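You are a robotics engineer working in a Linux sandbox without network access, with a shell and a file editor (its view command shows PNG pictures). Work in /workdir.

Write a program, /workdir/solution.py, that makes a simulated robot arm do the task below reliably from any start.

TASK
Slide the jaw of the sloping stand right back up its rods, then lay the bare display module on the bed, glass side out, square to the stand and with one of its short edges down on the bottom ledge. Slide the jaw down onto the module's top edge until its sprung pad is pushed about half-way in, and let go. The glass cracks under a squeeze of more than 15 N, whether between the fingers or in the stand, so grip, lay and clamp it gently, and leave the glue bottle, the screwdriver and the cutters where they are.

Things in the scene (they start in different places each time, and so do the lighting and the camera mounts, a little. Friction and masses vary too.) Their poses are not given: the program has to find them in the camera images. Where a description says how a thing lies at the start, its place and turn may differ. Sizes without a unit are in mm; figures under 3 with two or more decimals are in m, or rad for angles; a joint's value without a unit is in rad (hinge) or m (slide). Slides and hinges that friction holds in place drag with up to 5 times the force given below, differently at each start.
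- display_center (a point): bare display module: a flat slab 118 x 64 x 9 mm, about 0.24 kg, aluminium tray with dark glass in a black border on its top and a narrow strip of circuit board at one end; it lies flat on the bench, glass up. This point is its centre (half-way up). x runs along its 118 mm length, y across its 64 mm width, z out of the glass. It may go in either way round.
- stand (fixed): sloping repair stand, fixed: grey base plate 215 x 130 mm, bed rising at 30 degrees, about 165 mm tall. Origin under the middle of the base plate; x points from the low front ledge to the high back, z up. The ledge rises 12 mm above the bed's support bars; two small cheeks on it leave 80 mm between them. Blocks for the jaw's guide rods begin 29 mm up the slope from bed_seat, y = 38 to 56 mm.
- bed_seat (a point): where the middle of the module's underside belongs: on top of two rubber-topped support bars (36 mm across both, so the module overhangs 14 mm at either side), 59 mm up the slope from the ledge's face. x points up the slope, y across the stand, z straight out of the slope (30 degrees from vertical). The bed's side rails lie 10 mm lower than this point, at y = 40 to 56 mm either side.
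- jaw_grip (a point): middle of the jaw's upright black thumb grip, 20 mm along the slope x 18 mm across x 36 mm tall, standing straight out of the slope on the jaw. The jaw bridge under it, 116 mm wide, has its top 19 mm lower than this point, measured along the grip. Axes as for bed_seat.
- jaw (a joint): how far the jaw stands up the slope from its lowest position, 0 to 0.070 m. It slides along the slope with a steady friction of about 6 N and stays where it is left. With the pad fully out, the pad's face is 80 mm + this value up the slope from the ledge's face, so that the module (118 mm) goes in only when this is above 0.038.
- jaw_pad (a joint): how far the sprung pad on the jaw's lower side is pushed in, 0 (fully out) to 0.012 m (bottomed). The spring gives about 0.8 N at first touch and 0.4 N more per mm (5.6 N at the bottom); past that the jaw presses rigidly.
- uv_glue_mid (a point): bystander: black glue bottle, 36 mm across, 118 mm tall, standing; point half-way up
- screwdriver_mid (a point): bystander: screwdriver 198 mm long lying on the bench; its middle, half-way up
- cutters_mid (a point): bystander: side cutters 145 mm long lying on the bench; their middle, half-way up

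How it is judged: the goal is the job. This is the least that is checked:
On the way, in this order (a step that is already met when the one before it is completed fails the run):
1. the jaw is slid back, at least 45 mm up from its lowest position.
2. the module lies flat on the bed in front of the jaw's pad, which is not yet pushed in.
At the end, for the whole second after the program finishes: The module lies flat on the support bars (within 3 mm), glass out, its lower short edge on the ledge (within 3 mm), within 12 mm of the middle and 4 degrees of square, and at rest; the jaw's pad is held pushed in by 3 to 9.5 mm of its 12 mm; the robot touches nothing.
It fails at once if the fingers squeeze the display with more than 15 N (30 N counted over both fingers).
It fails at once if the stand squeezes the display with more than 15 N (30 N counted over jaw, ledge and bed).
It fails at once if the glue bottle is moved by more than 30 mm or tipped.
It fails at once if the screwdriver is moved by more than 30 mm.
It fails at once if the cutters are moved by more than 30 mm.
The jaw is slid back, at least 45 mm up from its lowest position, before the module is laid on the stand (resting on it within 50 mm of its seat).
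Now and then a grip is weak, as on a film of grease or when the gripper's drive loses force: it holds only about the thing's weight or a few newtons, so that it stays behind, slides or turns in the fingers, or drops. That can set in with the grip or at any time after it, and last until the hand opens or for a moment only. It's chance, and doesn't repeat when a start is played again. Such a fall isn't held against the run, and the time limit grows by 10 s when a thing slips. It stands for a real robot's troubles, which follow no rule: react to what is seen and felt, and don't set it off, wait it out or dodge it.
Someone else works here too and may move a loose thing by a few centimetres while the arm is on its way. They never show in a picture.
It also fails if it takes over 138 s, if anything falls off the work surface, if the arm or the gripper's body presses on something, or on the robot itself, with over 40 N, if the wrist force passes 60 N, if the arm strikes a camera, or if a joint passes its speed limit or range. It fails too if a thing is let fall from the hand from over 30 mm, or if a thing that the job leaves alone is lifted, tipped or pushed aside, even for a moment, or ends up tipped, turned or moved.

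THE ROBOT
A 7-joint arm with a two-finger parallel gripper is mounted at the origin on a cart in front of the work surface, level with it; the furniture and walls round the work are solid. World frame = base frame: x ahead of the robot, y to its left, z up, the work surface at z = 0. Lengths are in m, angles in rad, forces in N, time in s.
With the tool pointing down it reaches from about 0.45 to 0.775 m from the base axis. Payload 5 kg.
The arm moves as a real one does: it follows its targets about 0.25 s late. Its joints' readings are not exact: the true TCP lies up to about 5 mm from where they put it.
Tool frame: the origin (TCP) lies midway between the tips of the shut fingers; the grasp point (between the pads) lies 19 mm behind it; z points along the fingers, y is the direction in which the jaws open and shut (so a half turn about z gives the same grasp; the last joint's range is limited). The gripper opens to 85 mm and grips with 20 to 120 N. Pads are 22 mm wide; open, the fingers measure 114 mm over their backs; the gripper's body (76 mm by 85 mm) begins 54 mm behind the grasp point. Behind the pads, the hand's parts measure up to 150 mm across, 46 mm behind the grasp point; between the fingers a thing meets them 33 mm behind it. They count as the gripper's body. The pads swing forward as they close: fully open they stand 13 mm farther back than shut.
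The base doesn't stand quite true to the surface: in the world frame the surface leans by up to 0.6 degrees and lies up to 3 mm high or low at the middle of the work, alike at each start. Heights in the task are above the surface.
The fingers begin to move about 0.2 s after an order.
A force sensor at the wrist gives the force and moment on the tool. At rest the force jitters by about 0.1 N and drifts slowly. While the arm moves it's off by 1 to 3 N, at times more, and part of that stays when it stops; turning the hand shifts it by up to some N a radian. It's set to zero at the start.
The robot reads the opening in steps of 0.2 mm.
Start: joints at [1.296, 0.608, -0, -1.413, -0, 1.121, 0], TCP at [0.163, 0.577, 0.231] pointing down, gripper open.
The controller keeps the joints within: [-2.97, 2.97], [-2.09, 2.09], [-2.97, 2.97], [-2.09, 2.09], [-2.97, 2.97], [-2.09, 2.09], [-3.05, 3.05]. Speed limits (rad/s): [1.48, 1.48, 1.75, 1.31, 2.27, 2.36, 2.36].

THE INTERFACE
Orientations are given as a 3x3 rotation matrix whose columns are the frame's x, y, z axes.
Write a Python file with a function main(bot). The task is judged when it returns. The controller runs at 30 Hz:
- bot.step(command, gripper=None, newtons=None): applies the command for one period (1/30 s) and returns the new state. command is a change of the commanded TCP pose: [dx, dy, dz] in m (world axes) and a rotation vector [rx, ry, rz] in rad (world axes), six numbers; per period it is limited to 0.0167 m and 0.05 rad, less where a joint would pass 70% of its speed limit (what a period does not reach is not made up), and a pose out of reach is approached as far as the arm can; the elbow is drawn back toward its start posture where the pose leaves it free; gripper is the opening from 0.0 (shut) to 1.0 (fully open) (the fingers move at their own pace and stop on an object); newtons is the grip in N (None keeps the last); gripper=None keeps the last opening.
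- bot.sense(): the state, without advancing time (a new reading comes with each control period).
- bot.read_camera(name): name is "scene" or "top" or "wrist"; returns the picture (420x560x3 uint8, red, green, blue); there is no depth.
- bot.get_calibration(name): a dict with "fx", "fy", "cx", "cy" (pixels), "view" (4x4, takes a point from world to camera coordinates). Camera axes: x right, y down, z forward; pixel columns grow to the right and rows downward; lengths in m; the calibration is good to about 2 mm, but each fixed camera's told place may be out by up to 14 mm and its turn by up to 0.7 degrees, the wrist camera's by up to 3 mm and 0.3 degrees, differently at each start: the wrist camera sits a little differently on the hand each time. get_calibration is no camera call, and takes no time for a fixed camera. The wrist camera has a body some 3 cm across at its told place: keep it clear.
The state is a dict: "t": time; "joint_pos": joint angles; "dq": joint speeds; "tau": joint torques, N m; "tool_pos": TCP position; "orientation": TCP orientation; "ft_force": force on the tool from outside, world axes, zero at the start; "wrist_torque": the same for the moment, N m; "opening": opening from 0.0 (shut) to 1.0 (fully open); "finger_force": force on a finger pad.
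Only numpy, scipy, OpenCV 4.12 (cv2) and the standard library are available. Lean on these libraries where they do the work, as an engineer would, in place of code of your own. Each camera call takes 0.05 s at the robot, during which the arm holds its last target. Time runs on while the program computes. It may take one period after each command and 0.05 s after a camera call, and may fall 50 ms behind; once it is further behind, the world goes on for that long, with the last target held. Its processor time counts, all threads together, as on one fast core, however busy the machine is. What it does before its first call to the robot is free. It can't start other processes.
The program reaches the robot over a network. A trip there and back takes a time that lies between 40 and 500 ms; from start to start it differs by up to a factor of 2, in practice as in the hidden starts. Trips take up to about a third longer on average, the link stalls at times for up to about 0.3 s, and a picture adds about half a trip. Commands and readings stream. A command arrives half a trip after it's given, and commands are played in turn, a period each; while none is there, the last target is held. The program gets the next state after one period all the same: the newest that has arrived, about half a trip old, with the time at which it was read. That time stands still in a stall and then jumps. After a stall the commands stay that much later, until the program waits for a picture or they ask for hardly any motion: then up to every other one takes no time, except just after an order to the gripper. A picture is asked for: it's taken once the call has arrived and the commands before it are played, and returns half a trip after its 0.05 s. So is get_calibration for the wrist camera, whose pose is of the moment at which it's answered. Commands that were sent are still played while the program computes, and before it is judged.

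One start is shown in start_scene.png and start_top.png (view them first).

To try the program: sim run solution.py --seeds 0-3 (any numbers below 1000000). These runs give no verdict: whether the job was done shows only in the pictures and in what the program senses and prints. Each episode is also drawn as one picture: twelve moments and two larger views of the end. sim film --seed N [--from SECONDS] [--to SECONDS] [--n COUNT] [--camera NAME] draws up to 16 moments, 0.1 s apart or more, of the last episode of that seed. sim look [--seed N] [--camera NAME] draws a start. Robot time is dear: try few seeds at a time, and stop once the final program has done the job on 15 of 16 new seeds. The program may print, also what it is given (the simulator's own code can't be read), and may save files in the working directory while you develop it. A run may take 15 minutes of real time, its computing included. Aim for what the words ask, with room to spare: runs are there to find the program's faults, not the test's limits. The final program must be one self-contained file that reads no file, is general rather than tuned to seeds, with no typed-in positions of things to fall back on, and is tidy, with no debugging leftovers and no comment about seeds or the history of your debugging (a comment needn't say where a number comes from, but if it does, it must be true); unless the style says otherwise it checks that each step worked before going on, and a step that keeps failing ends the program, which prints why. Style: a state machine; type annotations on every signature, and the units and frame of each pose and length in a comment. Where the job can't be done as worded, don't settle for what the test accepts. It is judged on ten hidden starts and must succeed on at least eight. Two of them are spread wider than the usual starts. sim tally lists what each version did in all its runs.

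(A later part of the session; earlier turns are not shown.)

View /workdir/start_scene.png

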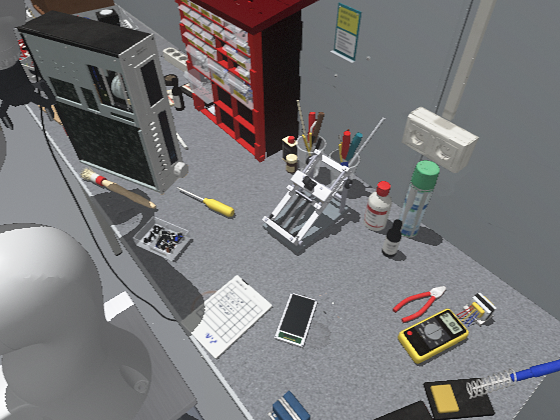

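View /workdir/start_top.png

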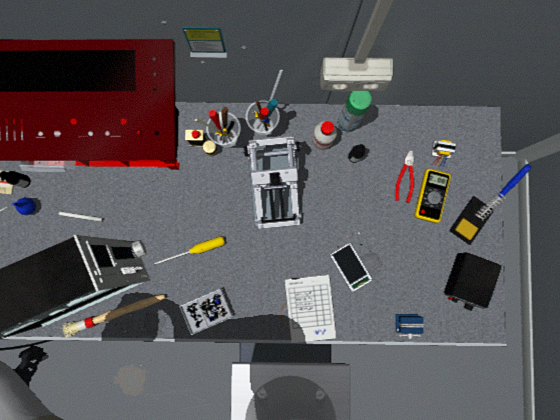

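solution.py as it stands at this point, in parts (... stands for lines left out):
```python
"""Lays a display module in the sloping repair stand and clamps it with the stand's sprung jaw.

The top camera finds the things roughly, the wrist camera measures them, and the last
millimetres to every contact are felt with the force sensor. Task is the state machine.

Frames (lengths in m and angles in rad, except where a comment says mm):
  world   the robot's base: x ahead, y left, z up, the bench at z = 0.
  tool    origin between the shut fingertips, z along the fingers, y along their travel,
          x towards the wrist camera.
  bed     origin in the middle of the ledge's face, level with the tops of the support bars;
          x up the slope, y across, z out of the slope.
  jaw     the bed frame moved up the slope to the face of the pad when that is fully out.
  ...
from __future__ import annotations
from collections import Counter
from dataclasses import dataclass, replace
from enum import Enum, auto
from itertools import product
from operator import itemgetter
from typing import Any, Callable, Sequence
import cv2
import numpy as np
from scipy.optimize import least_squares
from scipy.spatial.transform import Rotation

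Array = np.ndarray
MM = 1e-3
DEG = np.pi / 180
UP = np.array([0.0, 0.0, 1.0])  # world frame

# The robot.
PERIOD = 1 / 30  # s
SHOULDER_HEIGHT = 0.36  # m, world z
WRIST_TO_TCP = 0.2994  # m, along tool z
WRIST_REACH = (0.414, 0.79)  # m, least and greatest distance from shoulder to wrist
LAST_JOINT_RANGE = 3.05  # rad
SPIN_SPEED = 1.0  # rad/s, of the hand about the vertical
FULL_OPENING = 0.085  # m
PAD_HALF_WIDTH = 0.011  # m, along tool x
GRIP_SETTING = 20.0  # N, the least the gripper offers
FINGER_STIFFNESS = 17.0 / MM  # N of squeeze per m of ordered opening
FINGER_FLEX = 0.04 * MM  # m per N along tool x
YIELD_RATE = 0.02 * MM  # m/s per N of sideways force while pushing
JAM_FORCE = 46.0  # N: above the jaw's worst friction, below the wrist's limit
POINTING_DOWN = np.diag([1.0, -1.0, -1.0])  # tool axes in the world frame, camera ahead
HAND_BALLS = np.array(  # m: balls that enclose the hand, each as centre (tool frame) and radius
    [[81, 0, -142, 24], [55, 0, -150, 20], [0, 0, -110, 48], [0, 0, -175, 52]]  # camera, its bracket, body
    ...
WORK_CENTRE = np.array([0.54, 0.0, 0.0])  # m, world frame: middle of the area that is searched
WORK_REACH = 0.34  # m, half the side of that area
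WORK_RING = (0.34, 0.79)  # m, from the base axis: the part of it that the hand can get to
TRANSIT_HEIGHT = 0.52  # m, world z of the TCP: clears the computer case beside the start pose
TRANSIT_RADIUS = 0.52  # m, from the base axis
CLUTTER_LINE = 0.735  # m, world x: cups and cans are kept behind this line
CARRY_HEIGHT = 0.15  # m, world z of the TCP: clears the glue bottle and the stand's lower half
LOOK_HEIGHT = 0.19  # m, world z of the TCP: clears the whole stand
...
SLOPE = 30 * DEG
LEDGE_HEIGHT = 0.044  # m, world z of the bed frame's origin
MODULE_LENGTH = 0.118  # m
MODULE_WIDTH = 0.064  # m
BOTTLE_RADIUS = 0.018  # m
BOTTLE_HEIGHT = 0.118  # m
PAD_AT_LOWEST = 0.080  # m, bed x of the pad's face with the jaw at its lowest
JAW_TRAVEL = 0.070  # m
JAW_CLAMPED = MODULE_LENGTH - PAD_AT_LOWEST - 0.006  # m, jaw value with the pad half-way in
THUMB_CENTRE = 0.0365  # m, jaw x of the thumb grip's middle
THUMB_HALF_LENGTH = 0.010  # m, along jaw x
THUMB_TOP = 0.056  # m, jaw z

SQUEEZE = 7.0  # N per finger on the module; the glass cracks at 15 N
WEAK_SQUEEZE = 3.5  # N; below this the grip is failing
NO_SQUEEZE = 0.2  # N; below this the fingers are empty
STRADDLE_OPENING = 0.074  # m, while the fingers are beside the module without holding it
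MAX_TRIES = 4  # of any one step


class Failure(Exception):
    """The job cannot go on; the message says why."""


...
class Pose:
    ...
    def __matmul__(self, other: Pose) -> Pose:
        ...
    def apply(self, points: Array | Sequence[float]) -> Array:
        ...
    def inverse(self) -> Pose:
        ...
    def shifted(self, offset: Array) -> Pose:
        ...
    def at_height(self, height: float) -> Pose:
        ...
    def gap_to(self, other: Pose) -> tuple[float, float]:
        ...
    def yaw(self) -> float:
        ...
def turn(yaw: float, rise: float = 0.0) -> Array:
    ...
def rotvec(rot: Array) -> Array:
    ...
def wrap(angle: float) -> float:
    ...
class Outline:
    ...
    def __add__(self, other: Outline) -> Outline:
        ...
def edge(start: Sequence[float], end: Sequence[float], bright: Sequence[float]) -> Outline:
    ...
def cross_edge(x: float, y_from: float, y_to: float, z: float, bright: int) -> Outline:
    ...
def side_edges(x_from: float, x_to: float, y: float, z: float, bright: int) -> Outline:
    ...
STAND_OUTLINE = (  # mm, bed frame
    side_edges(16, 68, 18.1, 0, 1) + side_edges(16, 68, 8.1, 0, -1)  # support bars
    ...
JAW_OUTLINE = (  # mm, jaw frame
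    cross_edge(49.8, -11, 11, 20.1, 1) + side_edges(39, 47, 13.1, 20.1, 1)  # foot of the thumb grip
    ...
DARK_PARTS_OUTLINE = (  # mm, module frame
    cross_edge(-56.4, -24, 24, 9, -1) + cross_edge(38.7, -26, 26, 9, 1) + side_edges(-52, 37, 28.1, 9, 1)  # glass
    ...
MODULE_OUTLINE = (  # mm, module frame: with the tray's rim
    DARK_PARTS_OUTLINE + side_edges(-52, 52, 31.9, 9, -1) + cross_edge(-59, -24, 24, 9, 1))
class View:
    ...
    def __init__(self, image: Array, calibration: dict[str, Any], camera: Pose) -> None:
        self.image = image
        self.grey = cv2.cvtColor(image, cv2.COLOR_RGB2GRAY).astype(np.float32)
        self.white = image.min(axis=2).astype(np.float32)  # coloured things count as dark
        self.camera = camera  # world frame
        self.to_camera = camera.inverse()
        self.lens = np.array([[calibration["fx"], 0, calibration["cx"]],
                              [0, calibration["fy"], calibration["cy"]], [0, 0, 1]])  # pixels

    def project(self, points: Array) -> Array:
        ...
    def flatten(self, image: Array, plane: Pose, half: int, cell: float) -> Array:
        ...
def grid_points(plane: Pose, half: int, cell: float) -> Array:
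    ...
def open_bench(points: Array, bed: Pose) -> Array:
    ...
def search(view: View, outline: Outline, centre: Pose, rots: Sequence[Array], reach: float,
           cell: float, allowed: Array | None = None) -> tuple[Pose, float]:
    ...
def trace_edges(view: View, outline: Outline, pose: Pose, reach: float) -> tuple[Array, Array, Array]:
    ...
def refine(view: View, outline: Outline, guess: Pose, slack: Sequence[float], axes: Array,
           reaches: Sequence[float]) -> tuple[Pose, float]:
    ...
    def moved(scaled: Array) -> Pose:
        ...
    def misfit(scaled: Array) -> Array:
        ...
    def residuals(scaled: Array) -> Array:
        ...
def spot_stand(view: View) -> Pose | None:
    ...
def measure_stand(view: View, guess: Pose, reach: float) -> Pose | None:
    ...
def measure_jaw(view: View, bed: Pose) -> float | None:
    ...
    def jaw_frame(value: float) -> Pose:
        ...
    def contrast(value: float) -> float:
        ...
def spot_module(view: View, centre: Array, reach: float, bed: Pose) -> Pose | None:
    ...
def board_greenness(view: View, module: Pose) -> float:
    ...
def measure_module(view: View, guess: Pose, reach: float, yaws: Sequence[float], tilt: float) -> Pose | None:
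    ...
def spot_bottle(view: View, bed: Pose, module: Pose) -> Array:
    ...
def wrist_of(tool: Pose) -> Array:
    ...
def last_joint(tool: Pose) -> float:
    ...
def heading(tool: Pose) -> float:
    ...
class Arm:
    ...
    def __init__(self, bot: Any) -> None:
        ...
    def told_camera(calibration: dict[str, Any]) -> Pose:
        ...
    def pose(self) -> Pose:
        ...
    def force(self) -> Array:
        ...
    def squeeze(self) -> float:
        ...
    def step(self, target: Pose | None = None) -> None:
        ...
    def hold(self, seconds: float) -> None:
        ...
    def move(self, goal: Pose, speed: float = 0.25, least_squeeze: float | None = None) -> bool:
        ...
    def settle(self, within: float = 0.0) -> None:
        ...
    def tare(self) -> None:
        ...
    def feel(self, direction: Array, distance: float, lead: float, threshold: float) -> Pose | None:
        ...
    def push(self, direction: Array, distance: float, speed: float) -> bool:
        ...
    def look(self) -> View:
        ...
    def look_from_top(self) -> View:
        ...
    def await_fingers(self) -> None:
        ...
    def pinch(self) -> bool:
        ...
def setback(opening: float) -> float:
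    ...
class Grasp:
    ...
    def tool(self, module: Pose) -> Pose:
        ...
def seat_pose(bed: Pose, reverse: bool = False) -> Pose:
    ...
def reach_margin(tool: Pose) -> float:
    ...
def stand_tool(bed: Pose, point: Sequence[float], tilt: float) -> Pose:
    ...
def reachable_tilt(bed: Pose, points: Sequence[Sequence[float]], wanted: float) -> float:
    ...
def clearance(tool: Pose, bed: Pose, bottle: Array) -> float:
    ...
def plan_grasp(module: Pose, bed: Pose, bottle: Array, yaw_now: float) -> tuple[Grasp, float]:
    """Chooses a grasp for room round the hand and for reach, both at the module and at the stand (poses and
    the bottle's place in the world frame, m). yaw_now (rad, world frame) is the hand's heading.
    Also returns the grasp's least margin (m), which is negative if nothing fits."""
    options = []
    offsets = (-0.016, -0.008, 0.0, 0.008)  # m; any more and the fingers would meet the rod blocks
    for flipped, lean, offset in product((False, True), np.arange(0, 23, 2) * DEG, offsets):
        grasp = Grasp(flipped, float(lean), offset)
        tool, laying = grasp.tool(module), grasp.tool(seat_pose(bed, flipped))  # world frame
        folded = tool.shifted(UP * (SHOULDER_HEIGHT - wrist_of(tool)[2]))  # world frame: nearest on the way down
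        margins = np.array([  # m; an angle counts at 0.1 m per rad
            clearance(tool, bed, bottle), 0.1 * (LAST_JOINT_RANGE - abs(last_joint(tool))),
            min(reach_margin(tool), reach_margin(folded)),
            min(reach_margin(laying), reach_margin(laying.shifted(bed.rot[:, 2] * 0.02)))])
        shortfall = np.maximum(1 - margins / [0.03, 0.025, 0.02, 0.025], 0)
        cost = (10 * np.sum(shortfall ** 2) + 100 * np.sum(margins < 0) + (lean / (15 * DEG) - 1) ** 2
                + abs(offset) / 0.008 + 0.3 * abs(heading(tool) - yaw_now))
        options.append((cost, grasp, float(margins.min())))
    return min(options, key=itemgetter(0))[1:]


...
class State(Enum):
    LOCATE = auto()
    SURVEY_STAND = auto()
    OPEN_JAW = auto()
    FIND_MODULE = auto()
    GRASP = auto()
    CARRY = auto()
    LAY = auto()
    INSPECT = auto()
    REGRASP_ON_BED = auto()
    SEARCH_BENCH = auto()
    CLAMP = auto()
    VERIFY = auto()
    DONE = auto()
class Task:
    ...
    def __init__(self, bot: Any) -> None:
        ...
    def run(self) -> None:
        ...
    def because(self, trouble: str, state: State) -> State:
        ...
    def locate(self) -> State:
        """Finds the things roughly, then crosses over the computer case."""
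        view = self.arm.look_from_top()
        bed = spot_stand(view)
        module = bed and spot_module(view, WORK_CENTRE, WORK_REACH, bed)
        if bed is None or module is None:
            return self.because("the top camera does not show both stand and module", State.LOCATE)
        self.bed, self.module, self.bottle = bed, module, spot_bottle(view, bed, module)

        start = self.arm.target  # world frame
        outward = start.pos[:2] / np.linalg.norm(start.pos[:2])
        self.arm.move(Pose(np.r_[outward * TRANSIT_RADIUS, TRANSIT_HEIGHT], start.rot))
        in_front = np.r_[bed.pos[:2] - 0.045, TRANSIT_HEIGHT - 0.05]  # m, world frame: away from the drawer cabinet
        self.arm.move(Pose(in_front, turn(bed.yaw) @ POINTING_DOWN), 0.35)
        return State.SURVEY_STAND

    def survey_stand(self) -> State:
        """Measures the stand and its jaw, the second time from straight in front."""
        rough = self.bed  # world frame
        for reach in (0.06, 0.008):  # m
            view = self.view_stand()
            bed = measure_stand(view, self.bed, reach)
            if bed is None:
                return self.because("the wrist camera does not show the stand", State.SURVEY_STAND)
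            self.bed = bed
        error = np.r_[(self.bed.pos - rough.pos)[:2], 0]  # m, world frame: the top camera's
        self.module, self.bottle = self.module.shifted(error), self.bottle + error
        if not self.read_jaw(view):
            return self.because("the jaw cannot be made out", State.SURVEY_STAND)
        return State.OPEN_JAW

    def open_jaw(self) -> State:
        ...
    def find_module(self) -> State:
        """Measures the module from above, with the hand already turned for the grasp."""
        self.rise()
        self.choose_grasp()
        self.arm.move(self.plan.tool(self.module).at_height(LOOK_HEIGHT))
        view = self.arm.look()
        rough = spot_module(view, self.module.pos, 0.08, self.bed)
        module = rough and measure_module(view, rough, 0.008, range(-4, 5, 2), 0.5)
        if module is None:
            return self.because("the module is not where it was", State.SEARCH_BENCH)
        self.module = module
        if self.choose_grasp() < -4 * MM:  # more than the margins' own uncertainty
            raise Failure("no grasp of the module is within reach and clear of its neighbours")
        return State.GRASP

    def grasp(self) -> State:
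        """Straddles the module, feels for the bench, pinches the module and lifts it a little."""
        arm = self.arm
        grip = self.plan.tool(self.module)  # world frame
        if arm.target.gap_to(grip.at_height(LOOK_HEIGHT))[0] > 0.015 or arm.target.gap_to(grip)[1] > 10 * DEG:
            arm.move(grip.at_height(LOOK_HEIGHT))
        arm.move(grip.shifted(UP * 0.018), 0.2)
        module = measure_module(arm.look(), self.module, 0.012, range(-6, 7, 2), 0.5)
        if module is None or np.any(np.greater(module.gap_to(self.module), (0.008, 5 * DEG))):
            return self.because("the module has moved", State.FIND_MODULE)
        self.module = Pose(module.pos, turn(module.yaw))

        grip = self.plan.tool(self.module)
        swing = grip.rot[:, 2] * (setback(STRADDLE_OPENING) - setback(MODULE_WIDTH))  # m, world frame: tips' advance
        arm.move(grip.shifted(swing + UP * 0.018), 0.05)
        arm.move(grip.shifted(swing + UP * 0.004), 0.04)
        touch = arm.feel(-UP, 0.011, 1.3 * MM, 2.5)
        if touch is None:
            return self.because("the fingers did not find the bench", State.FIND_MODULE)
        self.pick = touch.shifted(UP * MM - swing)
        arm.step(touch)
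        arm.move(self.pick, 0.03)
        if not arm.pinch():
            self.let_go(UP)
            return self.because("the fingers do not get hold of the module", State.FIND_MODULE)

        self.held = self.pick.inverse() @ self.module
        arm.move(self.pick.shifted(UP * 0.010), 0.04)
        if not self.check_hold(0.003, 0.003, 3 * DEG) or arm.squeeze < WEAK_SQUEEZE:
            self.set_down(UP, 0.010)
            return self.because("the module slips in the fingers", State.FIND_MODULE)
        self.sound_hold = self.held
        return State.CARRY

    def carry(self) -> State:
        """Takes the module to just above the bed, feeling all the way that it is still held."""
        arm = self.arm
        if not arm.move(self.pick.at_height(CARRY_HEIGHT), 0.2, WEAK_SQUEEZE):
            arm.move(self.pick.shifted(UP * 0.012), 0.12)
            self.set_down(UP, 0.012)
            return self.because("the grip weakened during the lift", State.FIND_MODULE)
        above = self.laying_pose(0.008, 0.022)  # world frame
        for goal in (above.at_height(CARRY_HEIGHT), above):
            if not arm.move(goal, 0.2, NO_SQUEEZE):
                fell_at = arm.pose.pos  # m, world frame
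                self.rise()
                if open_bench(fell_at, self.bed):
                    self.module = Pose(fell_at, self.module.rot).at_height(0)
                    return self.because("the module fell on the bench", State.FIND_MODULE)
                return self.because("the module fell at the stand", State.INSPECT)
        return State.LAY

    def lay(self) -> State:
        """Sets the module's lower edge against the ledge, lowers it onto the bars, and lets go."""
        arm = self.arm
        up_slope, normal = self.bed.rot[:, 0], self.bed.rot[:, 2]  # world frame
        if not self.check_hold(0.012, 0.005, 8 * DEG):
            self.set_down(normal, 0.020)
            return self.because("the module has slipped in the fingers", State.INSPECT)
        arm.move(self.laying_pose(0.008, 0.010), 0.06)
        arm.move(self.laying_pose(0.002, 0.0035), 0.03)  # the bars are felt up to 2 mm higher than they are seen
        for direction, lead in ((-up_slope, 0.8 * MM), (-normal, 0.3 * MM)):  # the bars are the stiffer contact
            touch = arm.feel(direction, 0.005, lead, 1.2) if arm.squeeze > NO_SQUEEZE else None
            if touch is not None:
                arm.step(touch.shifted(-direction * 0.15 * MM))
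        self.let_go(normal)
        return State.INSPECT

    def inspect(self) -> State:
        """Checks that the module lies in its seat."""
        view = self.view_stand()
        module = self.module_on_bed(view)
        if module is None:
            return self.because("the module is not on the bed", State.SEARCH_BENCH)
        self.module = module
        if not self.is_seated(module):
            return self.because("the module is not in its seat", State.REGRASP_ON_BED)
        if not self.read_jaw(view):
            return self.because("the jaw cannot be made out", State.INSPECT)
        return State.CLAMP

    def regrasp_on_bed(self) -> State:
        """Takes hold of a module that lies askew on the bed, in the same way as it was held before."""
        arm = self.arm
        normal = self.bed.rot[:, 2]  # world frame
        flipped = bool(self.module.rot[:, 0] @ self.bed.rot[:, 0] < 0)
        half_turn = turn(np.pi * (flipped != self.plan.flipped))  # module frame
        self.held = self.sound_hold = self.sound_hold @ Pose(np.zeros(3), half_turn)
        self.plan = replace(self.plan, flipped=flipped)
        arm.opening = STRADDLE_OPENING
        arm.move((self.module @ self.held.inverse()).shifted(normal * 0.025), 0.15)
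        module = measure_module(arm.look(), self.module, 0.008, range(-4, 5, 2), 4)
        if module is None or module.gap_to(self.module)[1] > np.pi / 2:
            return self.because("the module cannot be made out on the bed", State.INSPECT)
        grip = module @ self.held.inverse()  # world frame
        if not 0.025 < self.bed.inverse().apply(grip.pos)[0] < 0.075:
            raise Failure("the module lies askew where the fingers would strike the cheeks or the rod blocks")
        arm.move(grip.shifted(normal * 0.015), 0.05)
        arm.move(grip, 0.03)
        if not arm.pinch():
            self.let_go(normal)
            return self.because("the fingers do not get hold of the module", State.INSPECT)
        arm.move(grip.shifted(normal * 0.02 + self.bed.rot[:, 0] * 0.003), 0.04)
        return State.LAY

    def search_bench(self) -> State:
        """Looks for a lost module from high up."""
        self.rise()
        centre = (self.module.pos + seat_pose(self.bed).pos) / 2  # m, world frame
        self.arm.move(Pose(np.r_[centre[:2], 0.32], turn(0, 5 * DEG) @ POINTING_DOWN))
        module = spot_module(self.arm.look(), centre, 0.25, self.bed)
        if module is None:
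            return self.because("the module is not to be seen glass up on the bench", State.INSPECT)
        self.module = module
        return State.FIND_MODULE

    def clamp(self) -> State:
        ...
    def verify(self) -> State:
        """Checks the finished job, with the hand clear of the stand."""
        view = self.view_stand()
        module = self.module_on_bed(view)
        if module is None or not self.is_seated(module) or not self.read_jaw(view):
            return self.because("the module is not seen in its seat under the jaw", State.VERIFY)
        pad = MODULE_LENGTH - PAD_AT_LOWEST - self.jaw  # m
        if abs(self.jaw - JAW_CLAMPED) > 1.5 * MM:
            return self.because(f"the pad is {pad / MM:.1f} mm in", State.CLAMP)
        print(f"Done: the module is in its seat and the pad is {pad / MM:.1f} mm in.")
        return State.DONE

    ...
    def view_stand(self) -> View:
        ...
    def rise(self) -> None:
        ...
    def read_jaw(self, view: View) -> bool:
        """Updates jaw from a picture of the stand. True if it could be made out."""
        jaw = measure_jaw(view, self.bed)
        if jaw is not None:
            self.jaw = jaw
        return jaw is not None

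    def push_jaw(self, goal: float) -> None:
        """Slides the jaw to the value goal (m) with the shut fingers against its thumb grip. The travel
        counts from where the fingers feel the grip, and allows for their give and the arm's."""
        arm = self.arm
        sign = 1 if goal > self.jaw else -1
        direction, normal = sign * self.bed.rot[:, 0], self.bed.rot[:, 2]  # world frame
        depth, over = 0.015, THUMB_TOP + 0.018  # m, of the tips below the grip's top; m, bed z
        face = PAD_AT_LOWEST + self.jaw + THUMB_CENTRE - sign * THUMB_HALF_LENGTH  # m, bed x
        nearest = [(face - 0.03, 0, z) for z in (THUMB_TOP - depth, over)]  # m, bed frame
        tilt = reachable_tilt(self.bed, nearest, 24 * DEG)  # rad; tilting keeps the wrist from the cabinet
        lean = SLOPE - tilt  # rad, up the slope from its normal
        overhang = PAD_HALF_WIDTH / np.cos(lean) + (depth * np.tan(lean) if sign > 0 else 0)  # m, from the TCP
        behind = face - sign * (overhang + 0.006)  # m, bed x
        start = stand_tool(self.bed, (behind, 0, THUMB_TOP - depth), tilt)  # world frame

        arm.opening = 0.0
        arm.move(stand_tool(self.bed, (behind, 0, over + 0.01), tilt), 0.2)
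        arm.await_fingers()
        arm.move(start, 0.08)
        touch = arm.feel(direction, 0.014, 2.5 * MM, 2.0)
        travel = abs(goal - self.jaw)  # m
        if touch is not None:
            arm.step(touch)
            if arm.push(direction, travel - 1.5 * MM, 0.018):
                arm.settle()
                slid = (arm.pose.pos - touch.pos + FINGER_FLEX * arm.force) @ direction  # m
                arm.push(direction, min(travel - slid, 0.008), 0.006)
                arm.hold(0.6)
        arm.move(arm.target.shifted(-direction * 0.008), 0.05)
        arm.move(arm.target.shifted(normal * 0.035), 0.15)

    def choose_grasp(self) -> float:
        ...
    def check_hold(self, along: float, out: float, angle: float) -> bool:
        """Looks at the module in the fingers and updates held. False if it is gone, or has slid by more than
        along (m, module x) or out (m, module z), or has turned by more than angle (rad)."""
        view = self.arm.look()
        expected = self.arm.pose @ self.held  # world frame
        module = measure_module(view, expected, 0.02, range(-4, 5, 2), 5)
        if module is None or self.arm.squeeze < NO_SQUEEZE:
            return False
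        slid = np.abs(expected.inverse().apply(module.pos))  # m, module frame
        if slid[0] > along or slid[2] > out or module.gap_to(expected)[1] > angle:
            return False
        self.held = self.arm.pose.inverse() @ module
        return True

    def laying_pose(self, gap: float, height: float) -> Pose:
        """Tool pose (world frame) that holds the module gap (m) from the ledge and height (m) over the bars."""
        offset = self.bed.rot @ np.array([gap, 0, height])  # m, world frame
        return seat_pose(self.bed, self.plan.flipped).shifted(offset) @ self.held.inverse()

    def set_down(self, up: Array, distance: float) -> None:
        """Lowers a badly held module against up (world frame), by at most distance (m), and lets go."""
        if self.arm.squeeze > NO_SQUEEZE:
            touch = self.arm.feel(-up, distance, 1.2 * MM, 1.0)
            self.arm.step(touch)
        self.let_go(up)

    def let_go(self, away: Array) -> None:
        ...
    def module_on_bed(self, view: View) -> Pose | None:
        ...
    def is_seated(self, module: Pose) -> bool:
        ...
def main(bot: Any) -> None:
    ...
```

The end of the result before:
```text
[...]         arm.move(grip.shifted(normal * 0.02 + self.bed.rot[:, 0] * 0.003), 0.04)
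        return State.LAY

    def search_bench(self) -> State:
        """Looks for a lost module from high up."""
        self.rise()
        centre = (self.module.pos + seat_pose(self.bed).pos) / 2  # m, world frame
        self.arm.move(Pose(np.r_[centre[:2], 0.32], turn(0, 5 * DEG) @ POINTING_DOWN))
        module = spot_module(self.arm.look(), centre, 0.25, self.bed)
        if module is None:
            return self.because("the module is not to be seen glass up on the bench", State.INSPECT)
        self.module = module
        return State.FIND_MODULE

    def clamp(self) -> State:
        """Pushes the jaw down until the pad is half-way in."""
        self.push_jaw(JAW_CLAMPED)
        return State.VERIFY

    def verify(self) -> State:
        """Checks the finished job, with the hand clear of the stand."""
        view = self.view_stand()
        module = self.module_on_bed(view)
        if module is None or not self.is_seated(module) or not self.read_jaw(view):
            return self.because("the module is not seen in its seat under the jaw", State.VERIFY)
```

```bash
cd /workdir; python3 - <<'E'
s=open('solution.py').read()
def R(a,b):
    global s
    assert a in s,a
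    s=s.replace(a,b)
R("swing + UP * 0.004), 0.04)\n        touch = arm.feel(-UP, 0.011,","swing + UP * 0.005), 0.04)\n        touch = arm.feel(-UP, 0.012,")
R("MAX_TRIES = 4","MAX_TRIES = 5")
R("THUMB_TOP = 0.056  # m, jaw z\n","THUMB_TOP = 0.056  # m, jaw z\nFINGER_ROOM = (0.028, 0.068)  # m, bed x of the TCP at which the fingers clear the cheeks and the rod blocks\n")
R('''        if not self.check_hold(0.012, 0.005, 8 * DEG):
            self.set_down(normal, 0.020)
''','''        if not self.check_hold(0.015, 0.005, 8 * DEG) or self.finger_room_shift(self.laying_pose(0, 0)) != 0:
            self.set_down(normal, 0.016)
''')
R('''        if not 0.025 < self.bed.inverse().apply(grip.pos)[0] < 0.075:
            raise Failure("the module lies askew where the fingers would strike the cheeks or the rod blocks")
''','''        shift = self.finger_room_shift(grip)  # m
        if abs(shift) > 0.025:
            raise Failure("the module lies askew where the fingers would strike the cheeks or the rod blocks")
        grip = grip.shifted(module.rot[:, 0] * (-shift if flipped else shift))
        self.held = grip.inverse() @ module
''')
R("    def set_down(",'''    def finger_room_shift(self, tool: Pose) -> float:
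        """How far (m) up the slope a tool pose (world frame) must move for the fingers to fit beside the bars."""
        along = self.bed.inverse().apply(tool.pos)[0]  # m, bed x
        return float(np.clip(along, *FINGER_ROOM) - along)

    def set_down(''')
R("arm.move(grip.shifted(normal * 0.02 + self.bed.rot[:, 0] * 0.003), 0.04)","arm.move(grip.shifted(normal * 0.022), 0.04)")
R("arm.move(grip.shifted(normal * 0.015), 0.05)","arm.move(grip.shifted(normal * 0.02), 0.05)")
R("        above = self.laying_pose(0.008, 0.022)","        above = self.laying_pose(0.008, 0.022)")
R("""        arm.move(self.laying_pose(0.008, 0.010), 0.06)
""","""        arm.move(self.laying_pose(0.006, 0.020), 0.06)
""")
R("        outward = start.pos[:2] / np.linalg.norm(start.pos[:2])\n","        outward = start.pos[:2] / np.linalg.norm(start.pos[:2])  # world frame\n")
R("        grip = self.plan.tool(self.module)\n        swing","        grip = self.plan.tool(self.module)  # world frame\n        swing")
R("# m; any more and the fingers would meet the rod blocks","# m; further up the slope the fingers would come near the rod blocks")
R("        touch = arm.feel(-UP, 0.012, 1.3 * MM, 2.5)","        touch = arm.feel(-UP, 0.012, 1.3 * MM, 2.5)  # world frame")
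R("touch = arm.feel(direction, 0.014, 2.5 * MM, 2.0)","touch = arm.feel(direction, 0.014, 2.5 * MM, 2.0)  # world frame")
R("touch = self.arm.feel(-up, distance, 1.2 * MM, 1.0)","touch = self.arm.feel(-up, distance, 1.2 * MM, 1.0)  # world frame")
R("if arm.squeeze > NO_SQUEEZE else None","if arm.squeeze > NO_SQUEEZE else None  # world frame")
s=s.replace("module = self.module_on_bed(view)\n","module = self.module_on_bed(view)  # world frame\n")
for a in ["rough = spot_module(view, self.module.pos, 0.08, self.bed)","measure_module(view, rough, 0.008, range(-4, 5, 2), 0.5)","range(-6, 7, 2), 0.5)","range(-4, 5, 2), 4)","range(-4, 5, 2), 5)","centre, 0.25, self.bed)","bed = spot_stand(view)","WORK_CENTRE, WORK_REACH, bed)","bed = measure_stand(view, self.bed, reach)"]:R(a+"\n",a+"  # world frame\n")
R("jaw = measure_jaw(view, self.bed)\n","jaw = measure_jaw(view, self.bed)  # m\n")
R("Frames (lengths in m and angles in rad, except where a comment says mm):","Frames (lengths in m, speeds in m/s and angles in rad, except where a comment says mm or degrees):")
open('solution.py','w').write(s)
E
awk 'length>120{print FILENAME": "FNR}' solution.py; md5sum solution.py; cat solution.py dev/wrap.py > dev/logged.py; rm data/*_diff.png
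for s in 2000-2003 2004-2007; do sim run dev/logged.py --seeds $s > /tmp/o$s & done; wait; cat /tmp/o2000-2003 /tmp/o2004-2007 | grep -v -e ' s [A-Z_]*$' -e drawn -e '\* jaw' -e pinch -e '\* bed'
```

```text
5592ff2b01431f733d75f6a1b1b3dbc4  solution.py
seed 2000: ran (89.49 s, 1.58 s of it while the program computed)
  peaks (forces smoothed over 0.04 s; joint_speed as a share of its limit): {'wrist_N': 19.07, 'joint_speed': 0.46}; upsets: ['display was moved 18 mm at 8.6 s']
  printed:
           * plan [0.475, -0.185, 0.0] 125 True 20 0.0 31
           * plan [0.495, -0.184, 0.002] 128 True 20 0.0 31
           * held True [0.3, -0.8, -0.0] [-0.2, 0.6, -0.0] 7.6
           * held True [-0.1, -0.1, 0.2] [-0.1, -0.0, -0.1] 7.7
           * onbed ([0.5, -0.6, 1.5], [-0.0, 0.5, 0.1])
           * onbed ([0.2, -0.6, 1.3], [0.2, 0.8, 0.1])
    Done: the module is in its seat and the pad is 6.0 mm in.
    /workdir/data/run028_511471.pkl
    /open_jaw:5.81mm 14N | /grasp:6.26mm 19N | /lay:1.89mm 5N | /lay:1.28mm 7N | /clamp:6.53mm 11N
    max squeeze 7.8464095294475555 max q [1.3, 1.01, 0.51, 2.03, 0.25, 1.7, 0.43]
    /open_jaw 19N /clamp 17N shares {279: [0.93, 0.96], 57: [1.0, 0.81, 0.82, 1.0]} [0.9, 0.84, 0.82, 0.81, 0.83, 0.88]
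seed 2001: ran (90.05 s, 1.59 s of it while the program computed)
  peaks (forces smoothed over 0.04 s; joint_speed as a share of its limit): {'wrist_N': 17.87, 'joint_speed': 0.41}
  printed:
           * plan [0.515, -0.233, 0.0] -5 False 14 0.0 25
           * plan [0.516, -0.234, 0.002] -4 False 16 0.0 35
           * held True [-0.1, 2.6, -0.1] [-0.3, -0.5, -0.2] 7.8
           * held True [-0.0, -0.0, 0.1] [0.0, 0.0, -0.0] 7.8
           * onbed ([0.8, -0.2, 0.6], [-0.2, -0.5, 0.1])
           * onbed ([0.7, -0.3, 0.6], [-0.2, -0.6, 0.1])
    Done: the module is in its seat and the pad is 6.3 mm in.
    /workdir/data/run029_512850.pkl
    /open_jaw:8.19mm 10N | /grasp:6.3mm 18N | /lay:0.93mm 5N | /lay:1.64mm 3N | /clamp:4.61mm 8N
    max squeeze 7.947519421577454 max q [1.3, 1.04, 0.42, 2.02, 0.15, 1.7, 0.33]
    /open_jaw 15N /clamp 13N shares {279: [0.99, 0.97], 57: [1.0, 0.95, 0.93, 1.0]} [0.99, 0.95, 0.96, 0.87, 0.93, 0.93]
seed 2002: ran (85.55 s, 1.09 s of it while the program computed)
  peaks (forces smoothed over 0.04 s; joint_speed as a share of its limit): {'wrist_N': 18.73, 'joint_speed': 0.44}
  printed:
           * plan [0.466, -0.239, 0.0] -70 False 16 0.0 26
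           * plan [0.467, -0.24, -0.0] -68 False 16 0.0 26
           * held True [-0.1, 1.4, 0.1] [0.7, -0.4, -0.2] 7.6
           * held True [-0.1, -0.0, 0.1] [-0.0, 0.1, -0.0] 7.6
           * onbed ([0.5, -0.3, 0.5], [0.2, -0.4, 0.1])
           * onbed ([0.5, -0.3, 0.5], [0.1, -0.5, 0.1])
    Done: the module is in its seat and the pad is 6.1 mm in.
    /workdir/data/run026_507488.pkl
    /open_jaw:4.83mm 14N | /grasp:4.41mm 16N | /lay:1.26mm 6N | /lay:1.62mm 8N | /clamp:7.58mm 11N
    max squeeze 7.7839502692222595 max q [1.3, 0.96, 0.47, 2.03, 0.33, 1.71, 0.61]
    /open_jaw 19N /clamp 18N shares {279: [0.95, 0.98], 57: [0.98, 0.89, 0.89, 1.0]} [1.0, 1.0, 1.0, 0.87, 0.97, 0.96]
seed 2003: ran (82.43 s, 1.02 s of it while the program computed)
  peaks (forces smoothed over 0.04 s; joint_speed as a share of its limit): {'wrist_N': 17.32, 'joint_speed': 0.47}
  printed:
           * plan [0.501, -0.224, 0.0] 90 True 22 0.0 25
           * plan [0.506, -0.224, -0.0] 92 True 22 0.0 25
           * held True [0.1, -1.8, 0.1] [-0.8, 0.1, -0.3] 7.3
           * held True [-0.1, -0.1, 0.2] [0.0, 0.0, -0.1] 7.3
           * onbed ([0.0, -0.2, 0.7], [0.3, 0.3, 0.2])
           * onbed ([-0.3, -0.2, 0.5], [0.2, 0.6, 0.2])
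    Done: the module is in its seat and the pad is 6.3 mm in.
    /workdir/data/run027_509777.pkl
    /open_jaw:7.34mm 15N | /grasp:3.69mm 16N | /lay:1.94mm 5N | /lay:1.47mm 10N | /clamp:4.35mm 11N
    max squeeze 7.532660141587257 max q [1.3, 1.01, 0.56, 2.05, 0.44, 1.71, 0.87]
    /open_jaw 17N /clamp 17N shares {279: [0.9, 1.0], 57: [1.0, 0.95, 0.95, 1.0]} [1.0, 0.91, 0.92, 0.78, 0.88, 0.96]
4 run
seed 2004: ran (32.47 s, 1.12 s of it while the program computed)
  peaks (forces smoothed over 0.04 s; joint_speed as a share of its limit): {'wrist_N': 19.07, 'joint_speed': 0.49}; upsets: ['display was moved 35 mm at 8.4 s']
  printed:
           * plan [0.515, -0.203, 0.0] -20 False 22 0.0 23
           * plan [0.516, -0.168, -0.001] -20 False 22 0.008 -7
    Stopped: no grasp of the module is within reach and clear of its neighbours.
    /workdir/data/run023_411749.pkl
    /open_jaw:6.0mm 15N
    max squeeze 0 max q [1.3, 0.8, 0.57, 2.03, 0.31, 1.71, 0.51]
    /open_jaw 19N shares {279: [0.97, 0.97], 57: [1.0, 0.84]} [1.0]
seed 2005: ran (87.93 s, 1.42 s of it while the program computed)
  peaks (forces smoothed over 0.04 s; joint_speed as a share of its limit): {'wrist_N': 20.76, 'joint_speed': 0.44}; upsets: ['display was moved 27 mm at 31.5 s']
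  printed:
           * plan [0.593, -0.221, 0.0] -65 True 16 0.0 31
           * plan [0.614, -0.236, 0.003] -66 True 22 0.008 14
           * held True [0.1, 1.3, -0.1] [0.7, -0.4, 0.0] 7.5
           * held True [0.1, 0.0, 0.2] [-0.1, -0.1, -0.1] 7.5
           * onbed ([-0.0, -0.5, 1.0], [0.2, 0.4, 0.1])
           * onbed ([-0.4, -0.5, 0.9], [0.5, 0.7, 0.1])
    Done: the module is in its seat and the pad is 6.4 mm in.
    /workdir/data/run030_517501.pkl
    /open_jaw:5.65mm 14N | /grasp:5.1mm 19N | /lay:2.23mm 5N | /lay:1.13mm 3N | /clamp:7.1mm 12N
    max squeeze 7.715709283947945 max q [1.3, 0.99, 0.48, 1.91, 0.43, 1.7, 2.05]
    /open_jaw 21N /clamp 17N shares {279: [0.95, 0.96], 57: [1.0, 0.75, 0.75, 1.0]} [1.0, 0.85, 0.81, 0.79, 0.87, 0.96]
seed 2006: ran (79.98 s, 1.58 s of it while the program computed)
  peaks (forces smoothed over 0.04 s; joint_speed as a share of its limit): {'wrist_N': 15.35, 'joint_speed': 0.42}; upsets: ['display was moved 24 mm at 28.5 s']
  printed:
           * plan [0.564, -0.237, 0.0] 125 True 14 0.0 55
           * plan [0.585, -0.222, 0.003] 124 True 14 0.0 31
           * held True [0.3, -2.2, 0.1] [-0.5, 0.3, -0.0] 7.7
           * held True [0.2, -0.1, 0.1] [-0.1, -0.0, -0.1] 7.7
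           * onbed ([-0.0, -0.1, 0.7], [0.1, 0.4, -0.0])
           * onbed ([-0.5, -0.1, 0.4], [0.3, 0.6, -0.0])
    Done: the module is in its seat and the pad is 6.2 mm in.
    /workdir/data/run025_499422.pkl
    /open_jaw:7.24mm 9N | /grasp:5.73mm 12N | /lay:1.77mm 4N | /lay:1.85mm 5N | /clamp:5.39mm 6N
    max squeeze 7.8703773021698 max q [1.3, 1.11, 0.48, 2.01, 0.23, 1.7, 0.54]
    /open_jaw 16N /clamp 11N shares {279: [1.0, 0.98], 57: [1.0, 0.89, 0.88, 1.0]} [1.0, 0.9, 0.85, 0.81, 0.86, 0.95]
seed 2007: ran (78.58 s, 1.63 s of it while the program computed)
  peaks (forces smoothed over 0.04 s; joint_speed as a share of its limit): {'wrist_N': 19.88, 'joint_speed': 0.47}; upsets: ['display was moved 34 mm at 28.0 s']
  printed:
           * plan [0.386, -0.238, 0.0] -70 False 18 0.0 30
           * plan [0.406, -0.261, 0.0] -70 False 18 0.0 30
           * held True [-0.1, -1.1, 0.0] [0.3, -0.4, 0.1] 7.6
           * held True [0.2, 0.0, 0.3] [0.1, -0.0, -0.1] 7.6
           * onbed ([0.7, -0.9, 0.8], [-0.4, -0.5, 0.1])
           * onbed ([0.5, -0.8, 0.7], [-0.3, -0.5, 0.1])
    Done: the module is in its seat and the pad is 6.3 mm in.
    /workdir/data/run024_496933.pkl
    /open_jaw:7.33mm 14N | /grasp:4.75mm 16N | /lay:0.96mm 4N | /lay:1.06mm 3N | /clamp:4.81mm 12N
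    max squeeze 7.753322124481201 max q [1.3, 0.92, 0.55, 2.03, 0.28, 1.71, 0.51]
    /open_jaw 20N /clamp 18N shares {279: [1.0, 0.98], 57: [1.0, 0.79, 0.81, 1.0]} [1.0, 0.93, 0.92, 0.85, 0.94, 0.93]
4 run
```

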